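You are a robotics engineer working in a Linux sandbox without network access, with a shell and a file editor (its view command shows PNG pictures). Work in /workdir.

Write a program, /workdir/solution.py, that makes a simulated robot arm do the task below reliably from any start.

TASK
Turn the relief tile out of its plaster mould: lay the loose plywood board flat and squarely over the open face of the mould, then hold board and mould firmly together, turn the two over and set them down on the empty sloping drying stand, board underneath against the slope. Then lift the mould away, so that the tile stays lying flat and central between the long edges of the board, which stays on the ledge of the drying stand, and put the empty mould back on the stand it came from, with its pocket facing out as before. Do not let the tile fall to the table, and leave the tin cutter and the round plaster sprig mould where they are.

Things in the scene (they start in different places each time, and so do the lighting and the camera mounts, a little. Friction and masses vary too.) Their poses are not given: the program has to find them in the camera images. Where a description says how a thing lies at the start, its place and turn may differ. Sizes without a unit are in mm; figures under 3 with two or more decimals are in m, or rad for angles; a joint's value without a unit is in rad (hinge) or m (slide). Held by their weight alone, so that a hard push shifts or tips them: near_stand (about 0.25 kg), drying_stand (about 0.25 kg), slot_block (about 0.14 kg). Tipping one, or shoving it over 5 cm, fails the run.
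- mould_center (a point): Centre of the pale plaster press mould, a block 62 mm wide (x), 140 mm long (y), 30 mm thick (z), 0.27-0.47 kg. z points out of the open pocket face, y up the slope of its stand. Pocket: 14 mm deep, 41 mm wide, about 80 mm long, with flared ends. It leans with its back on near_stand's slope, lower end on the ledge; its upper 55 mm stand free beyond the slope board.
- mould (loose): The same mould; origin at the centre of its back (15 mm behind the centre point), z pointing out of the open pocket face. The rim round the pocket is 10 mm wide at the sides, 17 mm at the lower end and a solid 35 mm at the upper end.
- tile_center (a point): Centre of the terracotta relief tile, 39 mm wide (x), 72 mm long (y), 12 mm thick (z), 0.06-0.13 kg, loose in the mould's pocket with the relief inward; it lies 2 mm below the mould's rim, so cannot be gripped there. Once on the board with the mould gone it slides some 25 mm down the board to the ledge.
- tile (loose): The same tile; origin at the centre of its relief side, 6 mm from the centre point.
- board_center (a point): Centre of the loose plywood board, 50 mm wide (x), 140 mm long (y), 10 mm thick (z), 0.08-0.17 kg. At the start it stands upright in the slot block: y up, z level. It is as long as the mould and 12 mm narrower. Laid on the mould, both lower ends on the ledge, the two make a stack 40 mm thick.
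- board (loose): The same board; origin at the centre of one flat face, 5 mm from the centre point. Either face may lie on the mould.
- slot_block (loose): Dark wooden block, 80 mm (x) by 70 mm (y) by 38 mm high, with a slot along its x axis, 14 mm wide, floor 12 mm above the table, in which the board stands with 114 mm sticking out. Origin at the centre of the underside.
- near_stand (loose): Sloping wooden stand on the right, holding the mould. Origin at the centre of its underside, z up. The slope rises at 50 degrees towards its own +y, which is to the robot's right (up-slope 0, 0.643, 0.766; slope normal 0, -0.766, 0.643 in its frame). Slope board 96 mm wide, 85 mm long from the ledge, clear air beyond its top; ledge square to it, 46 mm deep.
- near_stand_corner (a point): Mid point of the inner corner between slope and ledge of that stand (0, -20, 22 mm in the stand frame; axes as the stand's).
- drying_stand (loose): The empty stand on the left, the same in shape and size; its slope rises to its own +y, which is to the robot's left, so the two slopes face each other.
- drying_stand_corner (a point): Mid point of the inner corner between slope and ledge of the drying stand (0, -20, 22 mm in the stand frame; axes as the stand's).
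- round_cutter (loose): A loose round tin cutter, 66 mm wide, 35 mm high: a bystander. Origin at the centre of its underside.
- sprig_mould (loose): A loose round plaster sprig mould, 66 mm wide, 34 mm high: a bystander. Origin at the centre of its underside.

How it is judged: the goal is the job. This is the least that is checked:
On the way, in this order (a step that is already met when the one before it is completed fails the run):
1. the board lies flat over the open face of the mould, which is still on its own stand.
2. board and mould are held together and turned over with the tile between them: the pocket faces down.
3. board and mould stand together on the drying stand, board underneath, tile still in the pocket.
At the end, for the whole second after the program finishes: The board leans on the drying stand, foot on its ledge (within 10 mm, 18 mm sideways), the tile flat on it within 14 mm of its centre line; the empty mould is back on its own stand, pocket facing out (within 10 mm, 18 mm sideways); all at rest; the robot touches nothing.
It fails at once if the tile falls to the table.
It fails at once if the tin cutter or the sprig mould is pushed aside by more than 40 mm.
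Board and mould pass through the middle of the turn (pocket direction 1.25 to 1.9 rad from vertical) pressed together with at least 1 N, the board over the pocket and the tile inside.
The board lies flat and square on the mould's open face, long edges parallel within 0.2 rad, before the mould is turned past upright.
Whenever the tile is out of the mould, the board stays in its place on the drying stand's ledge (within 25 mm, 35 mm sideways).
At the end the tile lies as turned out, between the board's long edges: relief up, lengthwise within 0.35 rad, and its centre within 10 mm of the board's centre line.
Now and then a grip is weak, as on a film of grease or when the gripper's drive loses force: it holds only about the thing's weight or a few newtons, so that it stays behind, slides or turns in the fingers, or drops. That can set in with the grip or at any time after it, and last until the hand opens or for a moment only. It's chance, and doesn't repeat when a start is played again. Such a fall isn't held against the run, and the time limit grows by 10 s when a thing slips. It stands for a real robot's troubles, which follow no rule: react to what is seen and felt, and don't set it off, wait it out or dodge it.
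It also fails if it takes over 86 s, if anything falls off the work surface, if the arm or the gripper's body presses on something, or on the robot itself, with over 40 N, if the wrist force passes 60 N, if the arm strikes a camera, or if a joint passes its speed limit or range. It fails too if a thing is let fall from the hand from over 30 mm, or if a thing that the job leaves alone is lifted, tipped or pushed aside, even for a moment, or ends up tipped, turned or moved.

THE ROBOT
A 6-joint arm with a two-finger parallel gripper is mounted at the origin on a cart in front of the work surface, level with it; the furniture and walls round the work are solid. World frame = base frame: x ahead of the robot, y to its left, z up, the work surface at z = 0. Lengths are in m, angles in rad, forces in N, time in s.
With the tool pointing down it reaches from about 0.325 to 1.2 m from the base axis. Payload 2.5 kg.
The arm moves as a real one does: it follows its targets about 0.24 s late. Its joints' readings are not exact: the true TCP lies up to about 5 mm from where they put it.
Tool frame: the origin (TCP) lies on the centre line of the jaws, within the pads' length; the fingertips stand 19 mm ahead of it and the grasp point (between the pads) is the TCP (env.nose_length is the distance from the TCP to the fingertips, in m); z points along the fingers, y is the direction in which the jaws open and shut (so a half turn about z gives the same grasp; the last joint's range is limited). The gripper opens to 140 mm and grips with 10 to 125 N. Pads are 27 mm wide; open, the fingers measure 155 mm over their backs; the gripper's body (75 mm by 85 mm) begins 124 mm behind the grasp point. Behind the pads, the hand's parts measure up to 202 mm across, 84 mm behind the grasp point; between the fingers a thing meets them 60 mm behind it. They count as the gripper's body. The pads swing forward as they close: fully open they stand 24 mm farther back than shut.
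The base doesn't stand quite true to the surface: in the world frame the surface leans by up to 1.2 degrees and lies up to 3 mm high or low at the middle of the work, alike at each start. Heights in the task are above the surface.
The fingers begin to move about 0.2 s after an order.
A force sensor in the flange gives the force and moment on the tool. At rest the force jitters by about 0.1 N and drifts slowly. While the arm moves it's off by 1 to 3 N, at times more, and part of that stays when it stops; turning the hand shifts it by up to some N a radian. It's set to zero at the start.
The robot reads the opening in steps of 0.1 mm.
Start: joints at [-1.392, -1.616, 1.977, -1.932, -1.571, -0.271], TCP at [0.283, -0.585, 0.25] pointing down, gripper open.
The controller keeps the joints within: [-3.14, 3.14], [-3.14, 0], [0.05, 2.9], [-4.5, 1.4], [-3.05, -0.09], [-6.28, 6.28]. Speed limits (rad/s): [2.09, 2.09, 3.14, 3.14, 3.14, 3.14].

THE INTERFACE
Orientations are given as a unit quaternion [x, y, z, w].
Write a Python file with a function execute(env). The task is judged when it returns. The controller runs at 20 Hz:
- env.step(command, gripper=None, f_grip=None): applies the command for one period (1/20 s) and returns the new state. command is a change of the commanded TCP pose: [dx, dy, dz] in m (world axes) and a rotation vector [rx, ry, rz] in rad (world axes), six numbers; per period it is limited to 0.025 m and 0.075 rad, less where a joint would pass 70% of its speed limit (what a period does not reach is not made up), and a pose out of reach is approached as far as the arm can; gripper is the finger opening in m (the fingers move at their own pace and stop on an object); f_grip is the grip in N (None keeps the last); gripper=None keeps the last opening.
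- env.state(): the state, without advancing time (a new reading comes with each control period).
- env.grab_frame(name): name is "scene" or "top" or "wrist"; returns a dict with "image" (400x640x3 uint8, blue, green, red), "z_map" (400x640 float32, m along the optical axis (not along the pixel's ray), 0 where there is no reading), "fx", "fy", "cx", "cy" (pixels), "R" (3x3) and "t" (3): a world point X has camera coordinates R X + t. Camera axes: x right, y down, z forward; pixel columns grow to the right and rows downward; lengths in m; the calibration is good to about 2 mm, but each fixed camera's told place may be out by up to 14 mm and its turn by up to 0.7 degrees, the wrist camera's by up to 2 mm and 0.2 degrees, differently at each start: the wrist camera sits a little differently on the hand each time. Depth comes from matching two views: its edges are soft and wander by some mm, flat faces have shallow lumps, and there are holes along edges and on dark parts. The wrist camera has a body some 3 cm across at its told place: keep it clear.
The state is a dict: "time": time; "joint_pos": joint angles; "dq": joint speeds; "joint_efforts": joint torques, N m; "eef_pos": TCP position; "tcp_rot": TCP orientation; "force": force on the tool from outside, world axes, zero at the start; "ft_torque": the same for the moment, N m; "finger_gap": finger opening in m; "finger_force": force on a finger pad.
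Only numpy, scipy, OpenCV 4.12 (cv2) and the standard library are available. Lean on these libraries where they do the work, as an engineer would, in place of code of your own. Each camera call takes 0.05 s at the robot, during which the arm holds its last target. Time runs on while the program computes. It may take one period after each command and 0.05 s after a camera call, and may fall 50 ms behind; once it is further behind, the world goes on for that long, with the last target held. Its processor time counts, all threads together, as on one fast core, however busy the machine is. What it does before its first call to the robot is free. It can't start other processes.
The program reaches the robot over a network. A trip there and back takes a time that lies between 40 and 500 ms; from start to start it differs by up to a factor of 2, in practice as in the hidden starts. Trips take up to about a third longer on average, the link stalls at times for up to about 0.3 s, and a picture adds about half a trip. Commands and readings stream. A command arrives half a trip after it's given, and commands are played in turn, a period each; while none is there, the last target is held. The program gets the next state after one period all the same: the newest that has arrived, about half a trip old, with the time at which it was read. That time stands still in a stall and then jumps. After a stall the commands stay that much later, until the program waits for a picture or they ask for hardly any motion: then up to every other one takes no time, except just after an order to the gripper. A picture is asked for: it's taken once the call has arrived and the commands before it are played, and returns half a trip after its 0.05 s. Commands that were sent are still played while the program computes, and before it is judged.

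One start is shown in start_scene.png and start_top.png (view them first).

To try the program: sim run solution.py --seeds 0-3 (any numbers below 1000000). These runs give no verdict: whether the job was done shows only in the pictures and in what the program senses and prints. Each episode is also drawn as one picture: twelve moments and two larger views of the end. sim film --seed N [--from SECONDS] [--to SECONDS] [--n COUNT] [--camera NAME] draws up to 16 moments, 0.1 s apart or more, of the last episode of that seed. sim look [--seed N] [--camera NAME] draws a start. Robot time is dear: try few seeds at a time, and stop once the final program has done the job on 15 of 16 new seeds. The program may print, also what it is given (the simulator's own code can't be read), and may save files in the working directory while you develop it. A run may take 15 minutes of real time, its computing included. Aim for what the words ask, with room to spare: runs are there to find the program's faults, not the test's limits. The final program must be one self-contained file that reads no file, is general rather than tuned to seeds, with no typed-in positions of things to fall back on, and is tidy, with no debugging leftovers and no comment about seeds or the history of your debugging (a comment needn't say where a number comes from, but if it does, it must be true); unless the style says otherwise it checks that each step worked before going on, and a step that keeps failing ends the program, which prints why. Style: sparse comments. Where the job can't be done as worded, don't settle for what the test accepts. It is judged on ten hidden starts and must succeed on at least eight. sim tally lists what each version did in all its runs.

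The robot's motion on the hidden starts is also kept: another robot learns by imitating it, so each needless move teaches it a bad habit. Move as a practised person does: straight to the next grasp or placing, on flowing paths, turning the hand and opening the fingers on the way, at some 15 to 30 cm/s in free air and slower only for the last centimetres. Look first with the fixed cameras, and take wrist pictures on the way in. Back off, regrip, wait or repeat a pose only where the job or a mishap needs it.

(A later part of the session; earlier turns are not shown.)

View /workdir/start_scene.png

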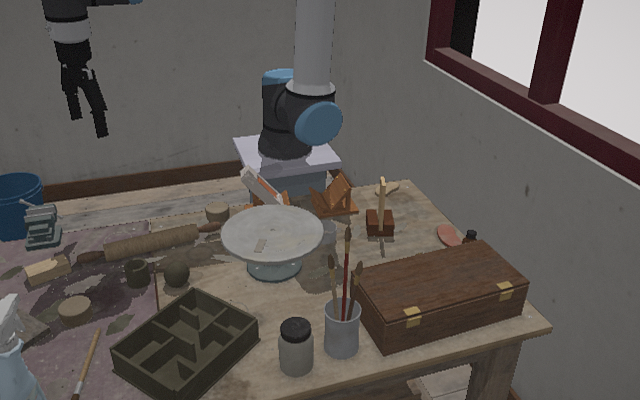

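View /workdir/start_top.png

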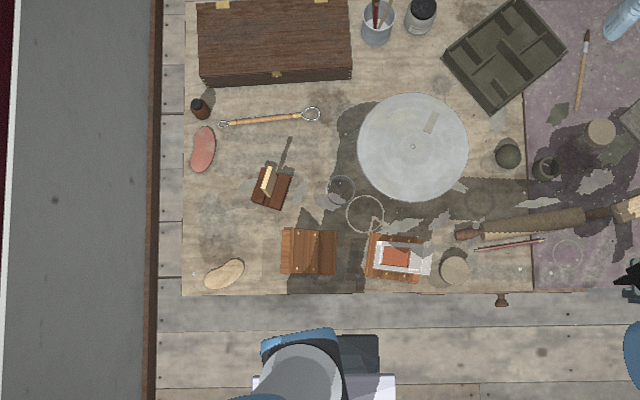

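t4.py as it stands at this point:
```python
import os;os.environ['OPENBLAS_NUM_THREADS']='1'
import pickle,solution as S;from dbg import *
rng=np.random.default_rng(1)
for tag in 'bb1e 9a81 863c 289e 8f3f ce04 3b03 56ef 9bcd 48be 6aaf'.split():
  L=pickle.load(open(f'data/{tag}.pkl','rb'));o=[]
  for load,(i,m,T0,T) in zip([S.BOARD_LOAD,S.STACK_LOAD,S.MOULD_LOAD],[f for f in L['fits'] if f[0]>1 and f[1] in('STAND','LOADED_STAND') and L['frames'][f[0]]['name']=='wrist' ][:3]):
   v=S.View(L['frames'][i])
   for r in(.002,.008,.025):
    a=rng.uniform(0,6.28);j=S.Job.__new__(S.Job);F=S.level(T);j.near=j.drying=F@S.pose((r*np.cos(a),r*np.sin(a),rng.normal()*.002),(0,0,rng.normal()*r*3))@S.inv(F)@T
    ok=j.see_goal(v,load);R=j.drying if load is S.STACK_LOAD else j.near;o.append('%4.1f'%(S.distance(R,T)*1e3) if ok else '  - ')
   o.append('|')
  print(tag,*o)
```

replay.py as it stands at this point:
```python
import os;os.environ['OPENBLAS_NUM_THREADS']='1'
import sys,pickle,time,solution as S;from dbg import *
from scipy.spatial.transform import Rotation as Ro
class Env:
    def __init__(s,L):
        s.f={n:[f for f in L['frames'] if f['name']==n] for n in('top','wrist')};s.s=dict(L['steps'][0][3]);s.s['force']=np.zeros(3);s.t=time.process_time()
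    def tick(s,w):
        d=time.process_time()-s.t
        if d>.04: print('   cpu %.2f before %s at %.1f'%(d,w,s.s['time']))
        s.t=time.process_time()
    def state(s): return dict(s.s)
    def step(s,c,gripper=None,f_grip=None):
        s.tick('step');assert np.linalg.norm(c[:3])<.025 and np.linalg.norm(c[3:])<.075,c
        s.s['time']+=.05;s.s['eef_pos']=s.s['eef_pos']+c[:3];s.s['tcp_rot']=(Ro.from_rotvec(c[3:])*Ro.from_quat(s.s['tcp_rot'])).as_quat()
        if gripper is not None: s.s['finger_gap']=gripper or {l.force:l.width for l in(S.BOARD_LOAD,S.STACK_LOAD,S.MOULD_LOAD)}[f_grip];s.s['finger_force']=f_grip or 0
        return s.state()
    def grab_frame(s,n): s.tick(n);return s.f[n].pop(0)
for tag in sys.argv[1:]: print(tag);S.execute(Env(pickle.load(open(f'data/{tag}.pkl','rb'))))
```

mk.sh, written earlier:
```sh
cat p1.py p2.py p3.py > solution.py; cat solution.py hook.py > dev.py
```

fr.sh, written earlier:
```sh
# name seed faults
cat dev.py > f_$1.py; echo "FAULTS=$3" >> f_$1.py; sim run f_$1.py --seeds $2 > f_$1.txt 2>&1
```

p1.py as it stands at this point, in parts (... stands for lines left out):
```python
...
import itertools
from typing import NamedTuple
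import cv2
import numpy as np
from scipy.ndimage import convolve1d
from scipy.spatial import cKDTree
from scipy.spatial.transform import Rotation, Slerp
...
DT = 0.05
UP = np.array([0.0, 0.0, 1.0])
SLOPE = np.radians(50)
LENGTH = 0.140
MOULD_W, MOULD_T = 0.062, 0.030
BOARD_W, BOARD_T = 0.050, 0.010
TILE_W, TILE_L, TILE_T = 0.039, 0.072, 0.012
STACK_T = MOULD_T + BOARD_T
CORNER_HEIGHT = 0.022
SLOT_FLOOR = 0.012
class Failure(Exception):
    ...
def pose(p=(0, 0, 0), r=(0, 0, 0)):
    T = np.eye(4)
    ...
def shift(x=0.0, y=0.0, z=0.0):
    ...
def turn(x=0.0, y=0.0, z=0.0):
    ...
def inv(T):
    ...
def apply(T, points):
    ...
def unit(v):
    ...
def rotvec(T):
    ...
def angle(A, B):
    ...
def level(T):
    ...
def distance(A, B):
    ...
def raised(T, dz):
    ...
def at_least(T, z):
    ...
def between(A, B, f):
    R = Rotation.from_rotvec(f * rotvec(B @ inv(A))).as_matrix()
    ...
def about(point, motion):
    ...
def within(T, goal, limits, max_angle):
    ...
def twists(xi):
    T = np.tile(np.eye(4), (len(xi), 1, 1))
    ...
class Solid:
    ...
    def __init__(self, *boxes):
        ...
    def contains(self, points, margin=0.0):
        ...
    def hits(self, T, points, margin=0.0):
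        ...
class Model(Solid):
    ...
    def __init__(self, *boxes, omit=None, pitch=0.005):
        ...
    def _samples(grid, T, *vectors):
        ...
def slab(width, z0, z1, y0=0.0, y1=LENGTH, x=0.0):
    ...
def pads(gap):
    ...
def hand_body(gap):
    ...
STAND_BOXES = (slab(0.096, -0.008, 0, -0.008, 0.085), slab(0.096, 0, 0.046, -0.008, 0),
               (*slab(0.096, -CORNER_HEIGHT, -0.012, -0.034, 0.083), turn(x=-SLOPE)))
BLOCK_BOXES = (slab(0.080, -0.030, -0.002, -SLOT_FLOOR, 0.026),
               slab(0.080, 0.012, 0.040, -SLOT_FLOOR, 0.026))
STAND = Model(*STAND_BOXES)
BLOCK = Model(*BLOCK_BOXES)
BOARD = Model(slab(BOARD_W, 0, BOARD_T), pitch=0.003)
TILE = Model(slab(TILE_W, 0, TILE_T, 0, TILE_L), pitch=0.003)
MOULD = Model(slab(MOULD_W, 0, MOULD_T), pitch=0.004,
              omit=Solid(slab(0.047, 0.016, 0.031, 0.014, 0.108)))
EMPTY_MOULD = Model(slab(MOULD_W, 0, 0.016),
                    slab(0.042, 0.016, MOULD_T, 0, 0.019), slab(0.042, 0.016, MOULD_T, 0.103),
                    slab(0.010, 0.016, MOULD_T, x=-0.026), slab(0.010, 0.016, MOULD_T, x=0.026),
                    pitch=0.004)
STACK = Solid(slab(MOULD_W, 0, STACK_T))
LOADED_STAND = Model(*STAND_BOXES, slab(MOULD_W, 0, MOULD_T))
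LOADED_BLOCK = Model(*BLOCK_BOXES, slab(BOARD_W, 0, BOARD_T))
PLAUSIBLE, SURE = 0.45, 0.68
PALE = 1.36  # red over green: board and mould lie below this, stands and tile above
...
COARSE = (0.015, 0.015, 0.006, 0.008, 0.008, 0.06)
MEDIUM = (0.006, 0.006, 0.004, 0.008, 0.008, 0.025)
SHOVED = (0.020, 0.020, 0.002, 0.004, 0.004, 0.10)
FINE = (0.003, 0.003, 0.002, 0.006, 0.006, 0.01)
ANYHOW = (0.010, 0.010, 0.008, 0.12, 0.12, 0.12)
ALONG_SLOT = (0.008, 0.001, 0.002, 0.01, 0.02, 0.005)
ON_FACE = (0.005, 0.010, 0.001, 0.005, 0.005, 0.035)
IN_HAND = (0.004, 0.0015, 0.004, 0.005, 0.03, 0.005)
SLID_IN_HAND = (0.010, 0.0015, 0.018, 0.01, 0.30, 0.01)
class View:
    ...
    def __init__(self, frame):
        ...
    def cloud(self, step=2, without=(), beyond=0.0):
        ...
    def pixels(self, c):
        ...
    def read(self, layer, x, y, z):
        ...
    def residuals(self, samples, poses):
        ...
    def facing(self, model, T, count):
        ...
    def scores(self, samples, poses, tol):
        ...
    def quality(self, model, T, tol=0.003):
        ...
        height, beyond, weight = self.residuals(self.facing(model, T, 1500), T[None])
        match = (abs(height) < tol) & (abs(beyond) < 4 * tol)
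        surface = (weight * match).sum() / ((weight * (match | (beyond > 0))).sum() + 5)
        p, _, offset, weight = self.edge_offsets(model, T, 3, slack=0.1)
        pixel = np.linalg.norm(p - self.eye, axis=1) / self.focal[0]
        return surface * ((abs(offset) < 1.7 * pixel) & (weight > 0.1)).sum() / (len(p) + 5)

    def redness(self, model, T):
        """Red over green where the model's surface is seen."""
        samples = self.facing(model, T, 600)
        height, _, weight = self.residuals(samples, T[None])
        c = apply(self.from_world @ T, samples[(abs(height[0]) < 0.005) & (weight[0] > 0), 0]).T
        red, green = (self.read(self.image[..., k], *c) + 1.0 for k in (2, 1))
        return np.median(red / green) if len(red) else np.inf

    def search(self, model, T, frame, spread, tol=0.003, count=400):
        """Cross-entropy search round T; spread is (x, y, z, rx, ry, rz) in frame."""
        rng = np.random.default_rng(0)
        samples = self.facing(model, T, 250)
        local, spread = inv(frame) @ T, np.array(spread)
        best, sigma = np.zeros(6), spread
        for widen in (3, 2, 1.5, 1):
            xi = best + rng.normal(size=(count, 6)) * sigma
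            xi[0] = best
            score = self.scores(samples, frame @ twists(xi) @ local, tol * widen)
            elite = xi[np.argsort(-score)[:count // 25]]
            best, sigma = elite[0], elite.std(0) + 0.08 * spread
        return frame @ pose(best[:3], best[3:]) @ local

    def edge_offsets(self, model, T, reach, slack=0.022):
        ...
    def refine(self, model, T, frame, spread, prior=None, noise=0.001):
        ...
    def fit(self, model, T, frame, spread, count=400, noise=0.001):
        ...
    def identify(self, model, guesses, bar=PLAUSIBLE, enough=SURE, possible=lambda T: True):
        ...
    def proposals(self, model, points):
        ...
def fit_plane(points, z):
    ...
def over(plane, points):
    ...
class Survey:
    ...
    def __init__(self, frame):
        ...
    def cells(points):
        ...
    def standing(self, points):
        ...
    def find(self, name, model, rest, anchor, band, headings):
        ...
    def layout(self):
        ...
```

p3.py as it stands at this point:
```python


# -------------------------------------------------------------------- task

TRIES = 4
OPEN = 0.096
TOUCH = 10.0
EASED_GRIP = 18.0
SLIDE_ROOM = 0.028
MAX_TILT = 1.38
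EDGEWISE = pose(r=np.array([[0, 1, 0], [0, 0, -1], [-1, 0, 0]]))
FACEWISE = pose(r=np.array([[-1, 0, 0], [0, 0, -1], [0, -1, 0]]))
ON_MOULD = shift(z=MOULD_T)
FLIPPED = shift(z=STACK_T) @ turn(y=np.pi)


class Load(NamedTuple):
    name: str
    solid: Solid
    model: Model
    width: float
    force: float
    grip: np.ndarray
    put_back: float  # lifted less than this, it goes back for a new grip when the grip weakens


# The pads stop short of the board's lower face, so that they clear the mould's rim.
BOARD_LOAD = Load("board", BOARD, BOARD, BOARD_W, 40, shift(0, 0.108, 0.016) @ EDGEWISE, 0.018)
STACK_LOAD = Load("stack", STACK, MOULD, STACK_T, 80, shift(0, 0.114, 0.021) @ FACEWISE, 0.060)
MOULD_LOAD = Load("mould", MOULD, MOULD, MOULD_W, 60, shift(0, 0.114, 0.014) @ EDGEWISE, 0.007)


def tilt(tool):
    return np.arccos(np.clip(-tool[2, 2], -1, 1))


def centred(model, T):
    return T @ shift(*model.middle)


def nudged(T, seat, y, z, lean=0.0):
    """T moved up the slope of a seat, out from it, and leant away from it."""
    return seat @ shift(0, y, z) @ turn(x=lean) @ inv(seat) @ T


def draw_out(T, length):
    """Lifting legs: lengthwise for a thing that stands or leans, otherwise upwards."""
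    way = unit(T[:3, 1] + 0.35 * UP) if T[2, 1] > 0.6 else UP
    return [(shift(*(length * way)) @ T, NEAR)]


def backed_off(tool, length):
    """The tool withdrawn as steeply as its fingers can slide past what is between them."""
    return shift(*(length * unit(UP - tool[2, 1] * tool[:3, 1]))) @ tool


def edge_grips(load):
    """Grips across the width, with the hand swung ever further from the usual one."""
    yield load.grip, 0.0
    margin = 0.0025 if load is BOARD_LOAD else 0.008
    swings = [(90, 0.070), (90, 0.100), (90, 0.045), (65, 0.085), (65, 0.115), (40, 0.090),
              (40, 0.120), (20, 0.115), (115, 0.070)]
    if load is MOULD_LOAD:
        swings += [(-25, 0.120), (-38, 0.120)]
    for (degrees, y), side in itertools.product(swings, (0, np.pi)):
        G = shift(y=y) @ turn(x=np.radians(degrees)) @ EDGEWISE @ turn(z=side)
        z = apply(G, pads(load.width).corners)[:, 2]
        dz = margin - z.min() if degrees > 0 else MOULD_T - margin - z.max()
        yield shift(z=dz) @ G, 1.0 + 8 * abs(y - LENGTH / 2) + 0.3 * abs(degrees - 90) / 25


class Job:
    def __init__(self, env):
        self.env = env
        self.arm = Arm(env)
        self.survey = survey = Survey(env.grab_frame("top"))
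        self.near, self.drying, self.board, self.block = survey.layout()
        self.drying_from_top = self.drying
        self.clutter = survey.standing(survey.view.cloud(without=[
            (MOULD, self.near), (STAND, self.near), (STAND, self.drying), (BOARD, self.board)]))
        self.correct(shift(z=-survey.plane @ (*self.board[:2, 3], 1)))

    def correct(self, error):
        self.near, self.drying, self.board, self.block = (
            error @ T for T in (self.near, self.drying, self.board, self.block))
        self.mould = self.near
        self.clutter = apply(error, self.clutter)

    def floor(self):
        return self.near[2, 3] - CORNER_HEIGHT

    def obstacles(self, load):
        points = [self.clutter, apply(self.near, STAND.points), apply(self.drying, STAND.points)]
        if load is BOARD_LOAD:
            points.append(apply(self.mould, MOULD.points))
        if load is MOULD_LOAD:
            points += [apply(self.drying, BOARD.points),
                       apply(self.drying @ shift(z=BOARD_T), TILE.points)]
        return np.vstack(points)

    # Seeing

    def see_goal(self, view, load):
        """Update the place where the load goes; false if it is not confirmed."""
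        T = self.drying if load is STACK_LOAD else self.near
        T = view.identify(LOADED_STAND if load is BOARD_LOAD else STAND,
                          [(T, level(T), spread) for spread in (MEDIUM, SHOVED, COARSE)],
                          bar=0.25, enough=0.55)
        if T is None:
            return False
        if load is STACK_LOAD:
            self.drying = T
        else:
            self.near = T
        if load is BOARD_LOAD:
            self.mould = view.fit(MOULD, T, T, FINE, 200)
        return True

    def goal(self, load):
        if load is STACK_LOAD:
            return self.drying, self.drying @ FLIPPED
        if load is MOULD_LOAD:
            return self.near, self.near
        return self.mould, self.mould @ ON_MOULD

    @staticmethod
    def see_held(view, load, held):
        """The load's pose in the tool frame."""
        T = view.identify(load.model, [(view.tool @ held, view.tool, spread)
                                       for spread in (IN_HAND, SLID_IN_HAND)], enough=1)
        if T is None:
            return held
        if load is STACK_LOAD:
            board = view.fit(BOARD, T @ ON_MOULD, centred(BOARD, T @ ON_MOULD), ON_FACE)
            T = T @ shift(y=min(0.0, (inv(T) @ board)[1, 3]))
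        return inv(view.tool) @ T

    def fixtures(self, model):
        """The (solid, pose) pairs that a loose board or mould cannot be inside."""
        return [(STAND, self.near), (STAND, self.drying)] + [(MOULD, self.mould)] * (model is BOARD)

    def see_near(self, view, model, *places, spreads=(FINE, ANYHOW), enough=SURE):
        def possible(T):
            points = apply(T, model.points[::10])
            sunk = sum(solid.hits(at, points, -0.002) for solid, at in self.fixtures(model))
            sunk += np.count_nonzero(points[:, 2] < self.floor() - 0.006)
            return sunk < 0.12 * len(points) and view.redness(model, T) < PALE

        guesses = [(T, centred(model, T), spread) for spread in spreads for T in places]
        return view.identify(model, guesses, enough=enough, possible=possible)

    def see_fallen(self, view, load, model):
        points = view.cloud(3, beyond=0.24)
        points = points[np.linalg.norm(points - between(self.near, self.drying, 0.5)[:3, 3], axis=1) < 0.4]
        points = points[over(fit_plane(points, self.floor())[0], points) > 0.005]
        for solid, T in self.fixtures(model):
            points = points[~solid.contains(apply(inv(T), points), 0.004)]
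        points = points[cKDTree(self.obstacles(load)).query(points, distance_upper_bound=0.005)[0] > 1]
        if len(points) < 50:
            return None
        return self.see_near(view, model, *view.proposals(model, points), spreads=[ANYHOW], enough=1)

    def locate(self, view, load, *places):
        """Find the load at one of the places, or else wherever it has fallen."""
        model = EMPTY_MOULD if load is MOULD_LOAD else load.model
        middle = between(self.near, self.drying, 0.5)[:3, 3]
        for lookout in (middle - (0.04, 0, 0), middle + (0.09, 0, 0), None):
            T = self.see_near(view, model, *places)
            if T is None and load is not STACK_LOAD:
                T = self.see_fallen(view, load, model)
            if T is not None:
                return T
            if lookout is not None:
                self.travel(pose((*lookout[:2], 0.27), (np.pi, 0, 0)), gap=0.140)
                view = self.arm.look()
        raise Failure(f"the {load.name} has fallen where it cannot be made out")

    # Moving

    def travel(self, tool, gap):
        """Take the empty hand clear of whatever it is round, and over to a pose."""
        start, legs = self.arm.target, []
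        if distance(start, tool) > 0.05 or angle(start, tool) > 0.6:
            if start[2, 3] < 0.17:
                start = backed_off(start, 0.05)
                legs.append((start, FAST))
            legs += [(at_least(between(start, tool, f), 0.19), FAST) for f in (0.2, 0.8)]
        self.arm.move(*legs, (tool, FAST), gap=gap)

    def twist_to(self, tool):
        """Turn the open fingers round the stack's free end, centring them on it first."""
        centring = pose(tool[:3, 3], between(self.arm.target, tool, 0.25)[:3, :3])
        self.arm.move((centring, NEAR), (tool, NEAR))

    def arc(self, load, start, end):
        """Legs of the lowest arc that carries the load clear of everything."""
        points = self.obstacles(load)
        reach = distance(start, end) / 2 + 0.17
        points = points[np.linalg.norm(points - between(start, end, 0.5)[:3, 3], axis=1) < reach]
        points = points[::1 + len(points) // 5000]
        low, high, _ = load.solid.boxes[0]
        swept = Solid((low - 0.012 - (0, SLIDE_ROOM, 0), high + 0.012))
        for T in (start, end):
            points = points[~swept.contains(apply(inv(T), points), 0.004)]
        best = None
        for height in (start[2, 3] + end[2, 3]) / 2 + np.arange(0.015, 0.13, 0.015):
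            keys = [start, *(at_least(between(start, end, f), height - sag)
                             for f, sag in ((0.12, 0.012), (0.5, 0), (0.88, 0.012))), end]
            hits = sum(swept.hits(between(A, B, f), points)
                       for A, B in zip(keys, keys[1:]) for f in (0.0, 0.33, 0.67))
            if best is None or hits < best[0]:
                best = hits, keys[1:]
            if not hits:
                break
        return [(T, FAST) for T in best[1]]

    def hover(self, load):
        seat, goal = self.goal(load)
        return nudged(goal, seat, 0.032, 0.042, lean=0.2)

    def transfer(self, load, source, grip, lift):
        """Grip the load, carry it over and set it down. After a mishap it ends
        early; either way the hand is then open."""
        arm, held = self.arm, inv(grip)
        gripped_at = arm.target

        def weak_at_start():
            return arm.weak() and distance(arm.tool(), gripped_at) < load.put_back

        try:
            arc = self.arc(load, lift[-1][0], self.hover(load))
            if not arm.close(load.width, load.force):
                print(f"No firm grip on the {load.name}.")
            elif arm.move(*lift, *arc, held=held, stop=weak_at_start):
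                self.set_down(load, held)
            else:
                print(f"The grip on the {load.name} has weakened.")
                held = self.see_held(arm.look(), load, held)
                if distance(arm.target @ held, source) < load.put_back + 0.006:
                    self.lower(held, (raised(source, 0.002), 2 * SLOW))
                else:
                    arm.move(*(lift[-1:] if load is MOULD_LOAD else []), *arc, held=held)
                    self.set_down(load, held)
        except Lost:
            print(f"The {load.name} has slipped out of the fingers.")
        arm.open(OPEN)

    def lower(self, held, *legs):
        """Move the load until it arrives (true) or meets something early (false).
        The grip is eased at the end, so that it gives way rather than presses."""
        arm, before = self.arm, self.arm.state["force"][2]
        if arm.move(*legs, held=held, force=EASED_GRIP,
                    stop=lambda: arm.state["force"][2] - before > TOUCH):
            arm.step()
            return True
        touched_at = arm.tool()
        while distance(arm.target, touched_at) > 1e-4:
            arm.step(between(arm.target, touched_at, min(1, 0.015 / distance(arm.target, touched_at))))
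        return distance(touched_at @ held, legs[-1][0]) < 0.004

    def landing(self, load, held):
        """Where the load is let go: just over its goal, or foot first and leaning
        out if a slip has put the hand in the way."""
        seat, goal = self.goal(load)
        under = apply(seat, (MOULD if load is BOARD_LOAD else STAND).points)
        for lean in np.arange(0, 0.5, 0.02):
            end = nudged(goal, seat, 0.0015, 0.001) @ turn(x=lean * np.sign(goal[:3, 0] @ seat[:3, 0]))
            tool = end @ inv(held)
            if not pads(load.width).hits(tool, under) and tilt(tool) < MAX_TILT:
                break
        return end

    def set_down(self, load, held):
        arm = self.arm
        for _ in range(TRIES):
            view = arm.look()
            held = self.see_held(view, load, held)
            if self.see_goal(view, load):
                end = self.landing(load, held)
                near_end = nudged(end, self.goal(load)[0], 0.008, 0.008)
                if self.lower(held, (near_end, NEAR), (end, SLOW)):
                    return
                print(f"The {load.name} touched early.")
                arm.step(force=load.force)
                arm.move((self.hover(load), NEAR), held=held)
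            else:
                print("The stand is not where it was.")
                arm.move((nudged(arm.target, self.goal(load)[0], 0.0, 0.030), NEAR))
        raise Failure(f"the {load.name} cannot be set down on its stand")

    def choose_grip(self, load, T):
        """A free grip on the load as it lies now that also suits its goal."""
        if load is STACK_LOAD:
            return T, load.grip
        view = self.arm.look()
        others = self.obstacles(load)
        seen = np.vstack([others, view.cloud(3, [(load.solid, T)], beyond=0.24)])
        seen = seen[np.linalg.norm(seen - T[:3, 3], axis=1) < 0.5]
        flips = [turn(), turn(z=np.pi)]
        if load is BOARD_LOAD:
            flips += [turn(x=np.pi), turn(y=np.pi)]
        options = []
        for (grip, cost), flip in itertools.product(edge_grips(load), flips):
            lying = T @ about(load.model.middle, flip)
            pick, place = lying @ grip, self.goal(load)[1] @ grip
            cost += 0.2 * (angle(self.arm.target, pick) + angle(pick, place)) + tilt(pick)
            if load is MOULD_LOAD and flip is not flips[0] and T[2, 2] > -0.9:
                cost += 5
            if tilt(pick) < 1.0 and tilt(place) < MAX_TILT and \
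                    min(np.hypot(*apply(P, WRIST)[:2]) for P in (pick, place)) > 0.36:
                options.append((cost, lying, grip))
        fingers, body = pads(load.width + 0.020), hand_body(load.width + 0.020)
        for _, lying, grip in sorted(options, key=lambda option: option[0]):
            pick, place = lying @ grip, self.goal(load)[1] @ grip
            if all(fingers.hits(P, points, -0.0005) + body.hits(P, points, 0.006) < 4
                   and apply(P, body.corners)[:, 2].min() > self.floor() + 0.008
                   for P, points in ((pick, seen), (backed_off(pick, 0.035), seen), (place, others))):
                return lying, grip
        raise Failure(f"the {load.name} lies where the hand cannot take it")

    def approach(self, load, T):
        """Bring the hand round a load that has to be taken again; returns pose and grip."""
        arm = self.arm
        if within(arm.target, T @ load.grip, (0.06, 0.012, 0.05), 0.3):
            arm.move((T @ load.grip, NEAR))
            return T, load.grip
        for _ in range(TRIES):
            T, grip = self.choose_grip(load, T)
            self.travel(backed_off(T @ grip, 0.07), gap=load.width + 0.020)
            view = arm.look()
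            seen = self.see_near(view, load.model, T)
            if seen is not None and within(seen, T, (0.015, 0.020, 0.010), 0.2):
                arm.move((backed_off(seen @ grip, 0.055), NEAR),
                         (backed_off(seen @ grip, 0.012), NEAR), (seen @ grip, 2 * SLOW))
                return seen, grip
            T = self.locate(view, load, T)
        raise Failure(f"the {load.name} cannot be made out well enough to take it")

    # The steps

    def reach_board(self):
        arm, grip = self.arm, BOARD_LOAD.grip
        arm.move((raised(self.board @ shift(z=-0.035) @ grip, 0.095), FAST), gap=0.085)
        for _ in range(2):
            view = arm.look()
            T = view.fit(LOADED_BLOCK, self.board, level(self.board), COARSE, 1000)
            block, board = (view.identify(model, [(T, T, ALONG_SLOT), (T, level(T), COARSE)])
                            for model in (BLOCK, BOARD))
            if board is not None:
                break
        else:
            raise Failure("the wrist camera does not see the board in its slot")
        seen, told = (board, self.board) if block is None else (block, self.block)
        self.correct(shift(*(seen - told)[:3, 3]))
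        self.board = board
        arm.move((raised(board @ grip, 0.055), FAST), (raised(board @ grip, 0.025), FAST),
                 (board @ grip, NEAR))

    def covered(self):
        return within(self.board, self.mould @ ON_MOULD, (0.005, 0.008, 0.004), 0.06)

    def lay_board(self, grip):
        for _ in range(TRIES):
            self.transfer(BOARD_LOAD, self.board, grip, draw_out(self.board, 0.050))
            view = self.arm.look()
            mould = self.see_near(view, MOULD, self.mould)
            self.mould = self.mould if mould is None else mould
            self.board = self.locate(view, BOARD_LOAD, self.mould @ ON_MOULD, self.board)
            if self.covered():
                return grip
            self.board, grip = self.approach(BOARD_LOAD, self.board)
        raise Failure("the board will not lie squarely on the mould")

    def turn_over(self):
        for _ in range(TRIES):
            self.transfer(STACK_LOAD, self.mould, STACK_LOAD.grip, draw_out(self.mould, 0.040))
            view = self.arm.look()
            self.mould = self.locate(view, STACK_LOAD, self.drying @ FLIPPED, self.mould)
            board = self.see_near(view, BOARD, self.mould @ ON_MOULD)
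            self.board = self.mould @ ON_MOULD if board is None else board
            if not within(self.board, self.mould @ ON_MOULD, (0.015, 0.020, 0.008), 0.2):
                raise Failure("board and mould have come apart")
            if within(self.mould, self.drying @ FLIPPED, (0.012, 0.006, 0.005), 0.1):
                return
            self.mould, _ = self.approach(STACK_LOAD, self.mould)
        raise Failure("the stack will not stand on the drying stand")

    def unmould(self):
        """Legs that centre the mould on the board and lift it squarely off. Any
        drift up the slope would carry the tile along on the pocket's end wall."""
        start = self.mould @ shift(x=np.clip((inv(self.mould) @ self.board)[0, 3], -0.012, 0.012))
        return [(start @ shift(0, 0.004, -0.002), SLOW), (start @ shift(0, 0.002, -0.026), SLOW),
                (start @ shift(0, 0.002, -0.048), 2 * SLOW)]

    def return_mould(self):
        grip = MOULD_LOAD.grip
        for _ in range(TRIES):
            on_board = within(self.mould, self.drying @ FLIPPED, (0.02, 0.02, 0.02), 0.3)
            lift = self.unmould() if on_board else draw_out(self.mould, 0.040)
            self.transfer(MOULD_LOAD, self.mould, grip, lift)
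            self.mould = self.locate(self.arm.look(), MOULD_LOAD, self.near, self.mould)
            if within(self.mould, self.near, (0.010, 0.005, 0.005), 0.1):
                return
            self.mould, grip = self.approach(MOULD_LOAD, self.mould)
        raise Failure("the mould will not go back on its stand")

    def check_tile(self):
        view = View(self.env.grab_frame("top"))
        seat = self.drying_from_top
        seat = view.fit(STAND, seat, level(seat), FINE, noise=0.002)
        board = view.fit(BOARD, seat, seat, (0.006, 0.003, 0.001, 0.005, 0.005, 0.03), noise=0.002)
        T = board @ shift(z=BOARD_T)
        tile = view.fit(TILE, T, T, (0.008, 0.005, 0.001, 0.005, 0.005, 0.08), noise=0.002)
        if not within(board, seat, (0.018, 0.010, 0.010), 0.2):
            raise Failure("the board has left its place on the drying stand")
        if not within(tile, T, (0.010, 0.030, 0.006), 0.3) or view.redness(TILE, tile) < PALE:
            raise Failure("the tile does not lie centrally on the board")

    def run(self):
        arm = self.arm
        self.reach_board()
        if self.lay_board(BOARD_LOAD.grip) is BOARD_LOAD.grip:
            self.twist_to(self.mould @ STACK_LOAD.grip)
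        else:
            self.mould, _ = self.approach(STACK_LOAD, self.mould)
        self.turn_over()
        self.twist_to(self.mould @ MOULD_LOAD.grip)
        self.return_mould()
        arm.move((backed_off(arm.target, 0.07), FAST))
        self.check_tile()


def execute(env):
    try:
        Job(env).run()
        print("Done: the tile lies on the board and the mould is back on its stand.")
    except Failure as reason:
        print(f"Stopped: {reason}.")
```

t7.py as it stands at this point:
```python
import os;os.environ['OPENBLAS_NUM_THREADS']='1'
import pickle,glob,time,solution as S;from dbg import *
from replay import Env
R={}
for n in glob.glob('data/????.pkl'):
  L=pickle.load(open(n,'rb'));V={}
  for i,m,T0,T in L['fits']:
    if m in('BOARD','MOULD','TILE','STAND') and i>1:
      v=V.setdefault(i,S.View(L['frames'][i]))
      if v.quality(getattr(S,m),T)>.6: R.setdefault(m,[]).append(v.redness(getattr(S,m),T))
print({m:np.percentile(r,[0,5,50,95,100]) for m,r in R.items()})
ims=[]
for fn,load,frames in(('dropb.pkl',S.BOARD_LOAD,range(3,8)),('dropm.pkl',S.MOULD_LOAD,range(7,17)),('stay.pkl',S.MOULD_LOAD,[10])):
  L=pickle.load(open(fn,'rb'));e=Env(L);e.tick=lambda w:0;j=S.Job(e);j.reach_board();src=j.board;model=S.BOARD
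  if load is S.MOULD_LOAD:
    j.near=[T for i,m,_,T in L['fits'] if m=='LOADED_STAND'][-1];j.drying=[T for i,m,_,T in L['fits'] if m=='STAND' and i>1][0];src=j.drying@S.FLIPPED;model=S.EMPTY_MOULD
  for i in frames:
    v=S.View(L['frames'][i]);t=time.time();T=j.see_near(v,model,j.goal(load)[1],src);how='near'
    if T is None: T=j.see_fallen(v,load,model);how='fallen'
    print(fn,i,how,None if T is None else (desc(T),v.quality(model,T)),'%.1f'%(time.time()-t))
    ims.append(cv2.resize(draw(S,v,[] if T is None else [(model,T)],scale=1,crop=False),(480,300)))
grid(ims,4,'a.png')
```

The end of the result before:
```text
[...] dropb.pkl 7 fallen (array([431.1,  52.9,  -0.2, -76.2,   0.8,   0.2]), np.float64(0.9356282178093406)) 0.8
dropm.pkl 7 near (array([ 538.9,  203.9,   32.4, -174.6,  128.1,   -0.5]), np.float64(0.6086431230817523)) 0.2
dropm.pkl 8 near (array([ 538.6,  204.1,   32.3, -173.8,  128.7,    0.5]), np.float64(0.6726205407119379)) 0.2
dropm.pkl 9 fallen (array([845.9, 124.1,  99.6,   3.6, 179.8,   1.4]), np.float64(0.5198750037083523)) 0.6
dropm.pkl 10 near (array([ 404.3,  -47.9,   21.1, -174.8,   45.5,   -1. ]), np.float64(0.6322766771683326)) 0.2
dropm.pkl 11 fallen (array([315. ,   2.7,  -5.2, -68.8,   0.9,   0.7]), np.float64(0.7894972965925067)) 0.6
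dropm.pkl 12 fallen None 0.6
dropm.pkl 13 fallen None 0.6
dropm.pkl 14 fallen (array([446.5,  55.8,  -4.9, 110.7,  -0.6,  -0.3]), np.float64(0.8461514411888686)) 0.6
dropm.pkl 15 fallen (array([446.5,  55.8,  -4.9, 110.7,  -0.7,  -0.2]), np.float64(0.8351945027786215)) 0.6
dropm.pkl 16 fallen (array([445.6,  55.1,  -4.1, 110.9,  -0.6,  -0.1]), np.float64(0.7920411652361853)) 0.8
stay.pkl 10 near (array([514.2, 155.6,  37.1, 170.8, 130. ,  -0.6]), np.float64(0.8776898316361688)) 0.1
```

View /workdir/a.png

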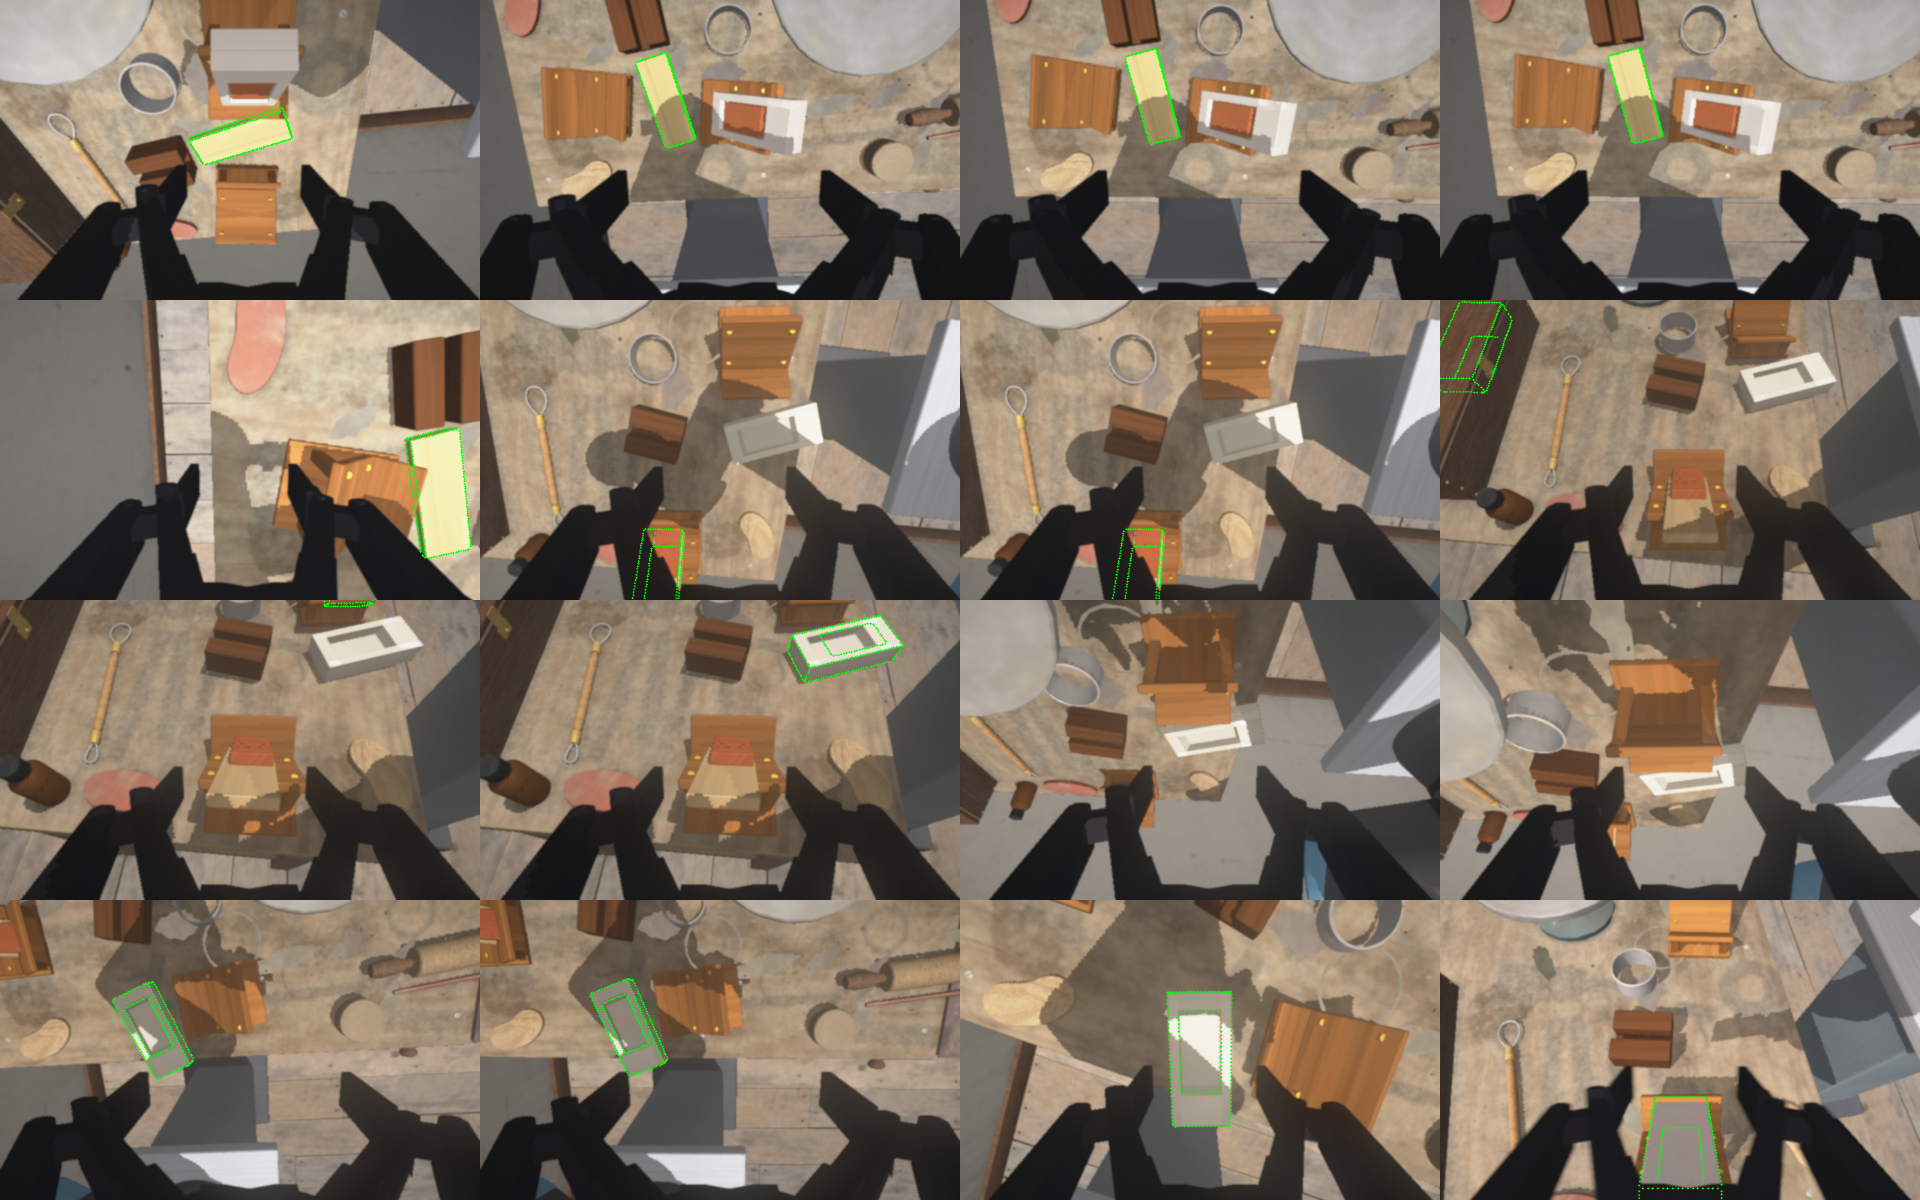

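```bash
cd /workdir; python3 - <<'E'
def rep(s,a,b):
    assert a in s,a
    return s.replace(a,b)
s=open('p1.py').read()
a=s.index("    def redness(");b=s.index("    def search(")
s=s[:a]+'''    def appearance(self, model, T):
        """Share of the model's outline area that is in sight, and its red over green."""
        samples = self.facing(model, T, 600)
        points = apply(T, samples[:, 0])
        area = np.clip((unit(self.eye - points) * (samples[:, 1] @ T[:3, :3].T)).sum(1), 0, 1)
        _, beyond, weight = self.residuals(samples, T[None])
        seen = (abs(beyond[0]) < 0.008) & (weight[0] > 0)
        if not seen.any():
            return 0.0, 1.0
        c = apply(self.from_world, points[seen]).T
        red, green = (self.read(self.image[..., k], *c) + 1.0 for k in (2, 1))
        return area[seen].sum() / area.sum(), np.percentile(red / green, 65)

'''+s[b:]
s=rep(s,"            elite = xi","            score -= 0.002 * np.square(xi / spread).sum(1)\n            elite = xi")
open('p1.py','w').write(s)
s=open('p3.py').read()
s=rep(s,"            return sunk < 0.12 * len(points) and view.redness(model, T) < PALE\n","""            share, redness = view.appearance(model, T)
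            expected = any(within(T, place, (0.006, 0.008, 0.005), 0.06) for place in places)
            return sunk < 0.12 * len(points) and redness < PALE and share > (0.08 if expected else 0.35)
""")
s=rep(s,"spreads=(FINE, ANYHOW), enough=SURE):","spreads=(FINE, ANYHOW), **limits):").replace("enough=enough, possible=possible)","possible=possible, **limits)")
s=rep(s,"spreads=[ANYHOW], enough=1)","spreads=[ANYHOW],\n                             bar=SURE, enough=1)")
s=rep(s,"view.redness(TILE, tile) < PALE","view.appearance(TILE, tile)[1] < PALE")
s=rep(s,"(0.06, 0.012, 0.05), 0.3)","(0.02, 0.012, 0.05), 0.3)")
s=rep(s,"distance(start, tool) > 0.05 or","distance(start, tool) > 0.07 or")
s=rep(s,'''            seen = self.see_near(view, load.model, T)
''','''            if load is MOULD_LOAD and T[2, 2] > 0.5:
                end_for_end = T @ about(MOULD.middle, turn(z=np.pi))
                seen = self.see_near(view, EMPTY_MOULD, T, end_for_end, enough=1)
            else:
                seen = self.see_near(view, load.model, T)
''')
s=rep(s,"            T = self.locate(view, load, T)\n","            T = self.locate(view, load, T) if seen is None else seen\n")
open('p3.py','w').write(s)
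s=open('t7.py').read()
s=s.replace("R.setdefault(m,[]).append(v.redness(getattr(S,m),T))","R.setdefault(m,[]).append(v.appearance(getattr(S,m),T))").replace("np.percentile(r,[0,5,50,95,100])","np.percentile(r,[0,5,50,95,100],axis=0).T")
open('t7.py','w').write(s)
E
sh mk.sh; python3 t7.py; python3 t4.py; python3 replay.py 6aaf 48be 9a81 863c 8f3f 2>&1| grep -v cpu
```

```text
{'BOARD': array([[0.2604, 0.2792, 0.9031, 0.9818, 0.9921],
       [1.0252, 1.0612, 1.1864, 1.654 , 1.7868]]), 'MOULD': array([[0.2561, 0.7491, 0.9854, 1.    , 1.    ],
       [1.0125, 1.0301, 1.0515, 1.0917, 1.1019]]), 'STAND': array([[0.4455, 0.4938, 0.613 , 0.6295, 0.6322],
       [1.4267, 1.4398, 1.4769, 1.5444, 1.5476]]), 'TILE': array([[0.8878, 0.9009, 0.9752, 0.9938, 0.9983],
       [1.596 , 1.6168, 1.7204, 1.7526, 1.7586]])}
dropb.pkl 3 fallen (array([431.2,  51. ,   8.9, 104. , 179.4,  -0.5]), np.float64(0.946752560489318)) 0.7
dropb.pkl 4 fallen (array([568.8,  86.1,   1.1, 103.7,  -0.7,  -0.5]), np.float64(0.9672618383361448)) 0.7
dropb.pkl 5 fallen (array([568.7,  86.2,   1.1, 103.7,  -0.6,  -0. ]), np.float64(0.9552325529436911)) 0.7
dropb.pkl 6 fallen (array([432.7,  53.1,   9.6, 103.7, 179.5,  -0.1]), np.float64(0.9599569039319151)) 0.7
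dropb.pkl 7 fallen (array([431.2,  52.9,  -0.2, -76.2,   0.8,   0.2]), np.float64(0.9421256924766341)) 0.6
dropm.pkl 7 fallen (array([445.7,  55.8,  -4.9, 111. ,  -0.7,  -0.1]), np.float64(0.7844957091072773)) 0.5
dropm.pkl 8 fallen (array([445.9,  55.9,  -4.9, 111. ,  -0.7,  -0.2]), np.float64(0.8024223359546276)) 0.4
dropm.pkl 9 fallen None 0.6
dropm.pkl 10 fallen (array([315.1,   2.6,  -5.3, -68.8,   0.9,   0.7]), np.float64(0.7976294538292152)) 0.7
dropm.pkl 11 fallen (array([315. ,   2.7,  -5.2, -68.8,   0.9,   0.7]), np.float64(0.7933194726334568)) 0.6
dropm.pkl 12 fallen None 0.6
dropm.pkl 13 fallen None 0.7
dropm.pkl 14 fallen (array([446.5,  55.8,  -4.9, 110.7,  -0.6,  -0.3]), np.float64(0.8491100226298417)) 0.5
dropm.pkl 15 fallen (array([446.5,  55.8,  -4.9, 110.7,  -0.7,  -0.2]), np.float64(0.8351885407699822)) 0.7
dropm.pkl 16 fallen (array([445.6,  55.1,  -4.1, 110.9,  -0.6,  -0.1]), np.float64(0.7979082327622634)) 0.5
stay.pkl 10 near (array([514.2, 155.5,  37. , 170.8, 130. ,  -0.6]), np.float64(0.8650794495111225)) 0.1
bb1e  0.2  0.2  0.2 |  2.7  2.4  3.2 |  0.1  0.1  0.2 |
9a81  0.1  0.0  0.2 |  3.6  3.8  3.5 |  0.2  0.1  1.6 |
863c  0.3  0.3  0.2 |  1.8  2.1  1.8 |  0.5  0.5  0.1 |
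289e  0.1  0.1  0.2 |  3.5  3.2  3.5 |  0.0  0.1  0.2 |
8f3f  0.1  0.1  0.1 |  0.9  1.0  1.5 |  0.5  0.6  0.2 |
ce04  0.0  0.1  0.1 |  3.8  3.9  4.3 |  0.4  0.5  0.5 |
3b03  0.4  0.5  0.3 |  0.5  0.7  0.6 |  0.1  0.1  0.1 |
56ef  0.2  0.2  0.3 |  3.4  3.7  3.6 |  0.2  0.3  0.3 |
9bcd  0.1  0.1  0.1 |  2.7  2.6  0.6 |  0.2  0.1  0.3 |
48be  0.1  0.1  0.1 |  2.3  2.3  2.4 |  0.2  0.2  0.3 |
6aaf  0.1  0.1  0.1 |  3.8  3.7  3.6 |  3.7  3.5  3.6 |
6aaf
Done: the tile lies on the board and the mould is back on its stand.
48be
Traceback (most recent call last):
  File "/workdir/replay.py", line 18, in <module>
    for tag in sys.argv[1:]: print(tag);S.execute(Env(pickle.load(open(f'data/{tag}.pkl','rb'))))
                                        ~~~~~~~~~^^^^^^^^^^^^^^^^^^^^^^^^^^^^^^^^^^^^^^^^^^^^^^^^
  File "/workdir/solution.py", line 1006, in execute
    Job(env).run()
    ~~~~~~~~~~~~^^
  File "/workdir/solution.py", line 999, in run
    self.return_mould()
    ~~~~~~~~~~~~~~~~~^^
  File "/workdir/solution.py", line 975, in return_mould
    self.mould, grip = self.approach(MOULD_LOAD, self.mould)
                       ~~~~~~~~~~~~~^^^^^^^^^^^^^^^^^^^^^^^^
  File "/workdir/solution.py", line 907, in approach
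    T = self.locate(view, load, T) if seen is None else seen
        ~~~~~~~~~~~^^^^^^^^^^^^^^^
  File "/workdir/solution.py", line 742, in locate
    view = self.arm.look()
  File "/workdir/solution.py", line 561, in look
    view = View(self.env.grab_frame("wrist"))
                ~~~~~~~~~~~~~~~~~~~^^^^^^^^^
  File "/workdir/replay.py", line 17, in grab_frame
    def grab_frame(s,n): s.tick(n);return s.f[n].pop(0)
                                          ~~~~~~~~~~^^^
IndexError: pop from empty list
```

```bash
cd /workdir; python3 - <<'E'
def rep(s,a,b):
    assert a in s,a
    return s.replace(a,b)
s=open('p3.py').read()
s=rep(s,'''After a mishap it ends
        early; either way the hand is then open."""''','''After a mishap it ends
        early and returns false; either way the hand is then open."""''')
a=s.index("        try:\n            arc =");b=s.index("    def lower(")
s=s[:a]+'''        arc = self.arc(load, lift[-1][0], self.hover(load))
        try:
            if not arm.close(load.width, load.force):
                print(f"No firm grip on the {load.name}.")
                return False
            if not arm.move(*lift, *arc, held=held, stop=weak_at_start):
                print(f"The grip on the {load.name} has weakened.")
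                held = self.see_held(arm.look(), load, held)
                if distance(arm.target @ held, source) < load.put_back + 0.006:
                    self.lower(held, (raised(source, 0.002), 2 * SLOW))
                    return False
                arm.move(lift[-1], *arc, held=held)
            self.set_down(load, held)
            return True
        except Lost:
            print(f"The {load.name} has slipped out of the fingers.")
            return False

'''+s[b:]
s=rep(s,"; either way the hand is then open.",".")
s=rep(s,"            self.transfer(BOARD_LOAD, self.board, grip, draw_out(self.board, 0.050))\n            view = self.arm.look()\n","            self.transfer(BOARD_LOAD, self.board, grip, draw_out(self.board, 0.050))\n            view = self.let_go()\n")
s=rep(s,"self.locate(self.arm.look(), MOULD_LOAD","self.locate(self.let_go(), MOULD_LOAD")
s=rep(s,'''    def choose_grip(''','''    def let_go(self):
        self.arm.open(OPEN)
        return self.arm.look()

    def choose_grip(''')
a=s.index("    def covered(");b=s.index("    def unmould(")
s=s[:a]+'''    def lay_board(self, grip):
        """Lay the gripped board on the mould and bring the hand round the two."""
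        for _ in range(TRIES):
            self.transfer(BOARD_LOAD, self.board, grip, draw_out(self.board, 0.050))
            view = self.let_go()
            mould = self.see_near(view, MOULD, self.mould)
            self.mould = self.mould if mould is None else mould
            self.board = self.locate(view, BOARD_LOAD, self.mould @ ON_MOULD, self.board)
            if within(self.board, self.mould @ ON_MOULD, (0.005, 0.008, 0.004), 0.06):
                self.reach_stack(STACK_LOAD)
                return
            self.board, grip = self.approach(BOARD_LOAD, self.board)
        raise Failure("the board will not lie squarely on the mould")

    def turn_over(self):
        for _ in range(TRIES):
            carried = self.transfer(STACK_LOAD, self.mould, STACK_LOAD.grip, draw_out(self.mould, 0.040))
            view = self.let_go()
            self.mould = self.locate(view, STACK_LOAD, self.drying @ FLIPPED, self.mould)
            covering = self.mould @ ON_MOULD
            board = self.see_near(view, BOARD, covering)
            if board is None:
                board = covering if carried else self.locate(view, BOARD_LOAD, covering)
            self.board = board
            together = within(board, covering, (0.012, 0.020, 0.008), 0.15)
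            if together and within(self.mould, self.drying @ FLIPPED, (0.012, 0.006, 0.005), 0.1):
                self.reach_stack(MOULD_LOAD)
                return
            if together:
                self.mould, _ = self.approach(STACK_LOAD, self.mould)
            elif within(self.mould, self.near, (0.020, 0.008, 0.008), 0.15):
                self.board, grip = self.approach(BOARD_LOAD, board)
                self.lay_board(grip)
            else:
                raise Failure("board and mould have come apart")
        raise Failure("the stack will not stand on the drying stand")

'''+s[b:]
a=s.index("    def twist_to(");b=s.index("    def arc(")
s=s[:a]+s[b:]
s=rep(s,"    def lay_board(",'''    def reach_stack(self, load):
        """Change to the next grip. Fingers that are still round the stack's free
        end just centre on it and twist."""
        arm, tool = self.arm, self.mould @ load.grip
        if distance(arm.target, tool) < 0.045 and arm.target[:3, 2] @ tool[:3, 2] > 0.96:
            centring = pose(tool[:3, 3], between(arm.target, tool, 0.25)[:3, :3])
            arm.move((centring, NEAR), (tool, NEAR))
        else:
            self.mould, _ = self.approach(load, self.mould, usual_grip=True)

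    def lay_board(''')
s=rep(s,"def approach(self, load, T):","def approach(self, load, T, usual_grip=False):")
s=rep(s,"            T, grip = self.choose_grip(load, T)\n","            T, grip = (T, load.grip) if usual_grip else self.choose_grip(load, T)\n")
s=rep(s,"        if load is STACK_LOAD:\n            return T, load.grip\n        view = self.arm.look()\n","        view = self.arm.look()\n")
s=rep(s,"self.approach(STACK_LOAD, self.mould)\n            elif","self.approach(STACK_LOAD, self.mould, usual_grip=True)\n            elif")
s=rep(s,"            self.mould, grip = self.approach(MOULD_LOAD, self.mould)\n","            self.mould, grip = self.approach(MOULD_LOAD, self.mould, usual_grip=self.on_board())\n")
s=rep(s,"            on_board = within(self.mould, self.drying @ FLIPPED, (0.02, 0.02, 0.02), 0.3)\n            lift = self.unmould() if on_board else","            lift = self.unmould() if self.on_board() else")
s=rep(s,"    def unmould(",'''    def on_board(self):
        return within(self.mould, self.drying @ FLIPPED, (0.02, 0.02, 0.02), 0.3)

    def unmould(''')
a=s.index("    def run(");b=s.index("def execute")
s=s[:a]+'''    def run(self):
        self.reach_board()
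        self.lay_board(BOARD_LOAD.grip)
        self.turn_over()
        self.return_mould()
        self.arm.move((backed_off(self.arm.target, 0.07), FAST))
        self.check_tile()


'''+s[b:]
open('p3.py','w').write(s)
E
sh mk.sh;  python3 replay.py 6aaf 9a81 863c 8f3f 2>&1| grep -v cpu
sh fr.sh a 15 "{(80,1):('gap',4,28,.0005),(60,1):('gap',8,32,.0005)}" &
sh fr.sh b 12 "{(40,1):('gap',28,6,.004),(80,1):('deep',62,5,.007)}" &
sh fr.sh c 16 "{(40,1):('gap',36,4,.004),(60,1):('gap',52,4,.004)}" &
wait; cat f_[abc].txt
```

```text
6aaf
Done: the tile lies on the board and the mould is back on its stand.
9a81
Done: the tile lies on the board and the mould is back on its stand.
863c
Done: the tile lies on the board and the mould is back on its stand.
8f3f
Done: the tile lies on the board and the mould is back on its stand.
seed 15: ran (32.93 s, 0.29 s of it while the program computed)
  peaks (forces smoothed over 0.04 s; joint_speed as a share of its limit): {'wrist_N': 12.07, 'joint_speed': 0.4}
  printed:
    inject 80 11.45
    inject 60 18.375
    The mould has slipped out of the fingers.
    The grip on the mould has weakened.
    Done: the tile lies on the board and the mould is back on its stand.
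    log 3aca
seed 15 drawn, picture: /workdir/pics/film_52_15.png
1 run
seed 12: stopped at 23.53 s: the force at the wrist passed 60 N (23.53 s, 0.5 s of it while the program computed)
  peaks (forces smoothed over 0.04 s; joint_speed as a share of its limit): {'wrist_N': 62.22, 'joint_speed': 0.52}
  printed:
    inject 40 5.8167
    The board has slipped out of the fingers.
    e
        try: _exec(W())
             ~~~~~^^^^^
      File "/workdir/f_b.py", line 1018, in execute
        Job(env).run()
        ~~~~~~~~~~~~^^
      File "/workdir/f_b.py", line 1010, in run
        self.turn_over()
        ~~~~~~~~~~~~~~^^
      File "/workdir/f_b.py", line 954, in turn_over
        view = self.let_go()
      File "/workdir/f_b.py", line 854, in let_go
        self.arm.open(OPEN)
        ~~~~~~~~~~~~~^^^^^^
      File "/workdir/f_b.py", line 557, in open
        self.step()
        ~~~~~~~~~^^
      File "/workdir/f_b.py", line 501, in step
        self.state = self.env.step(command, gripper=gap, f_grip=force)
                     ~~~~~~~~~~~~~^^^^^^^^^^^^^^^^^^^^^^^^^^^^^^^^^^^^
      File "/workdir/f_b.py", line 1033, in step
        r=env.step(c,gripper=gripper,f_grip=f_grip); log['steps'].append((c,gripper,f_grip,r)); return MASK(r)
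    Over: ended
    
    log 645b
seed 12 drawn, picture: /workdir/pics/film_50_12.png
1 run
seed 16: ran (34.97 s, 1.58 s of it while the program computed)
  peaks (forces smoothed over 0.04 s; joint_speed as a share of its limit): {'wrist_N': 22.16, 'joint_speed': 0.57}
  printed:
    inject 40 6.3667
    The board has slipped out of the fingers.
    inject 60 28.1583
    The mould has slipped out of the fingers.
    Stopped: the mould has fallen where it cannot be made out.
    log 77ef
seed 16 drawn, picture: /workdir/pics/film_51_16.png
1 run
```

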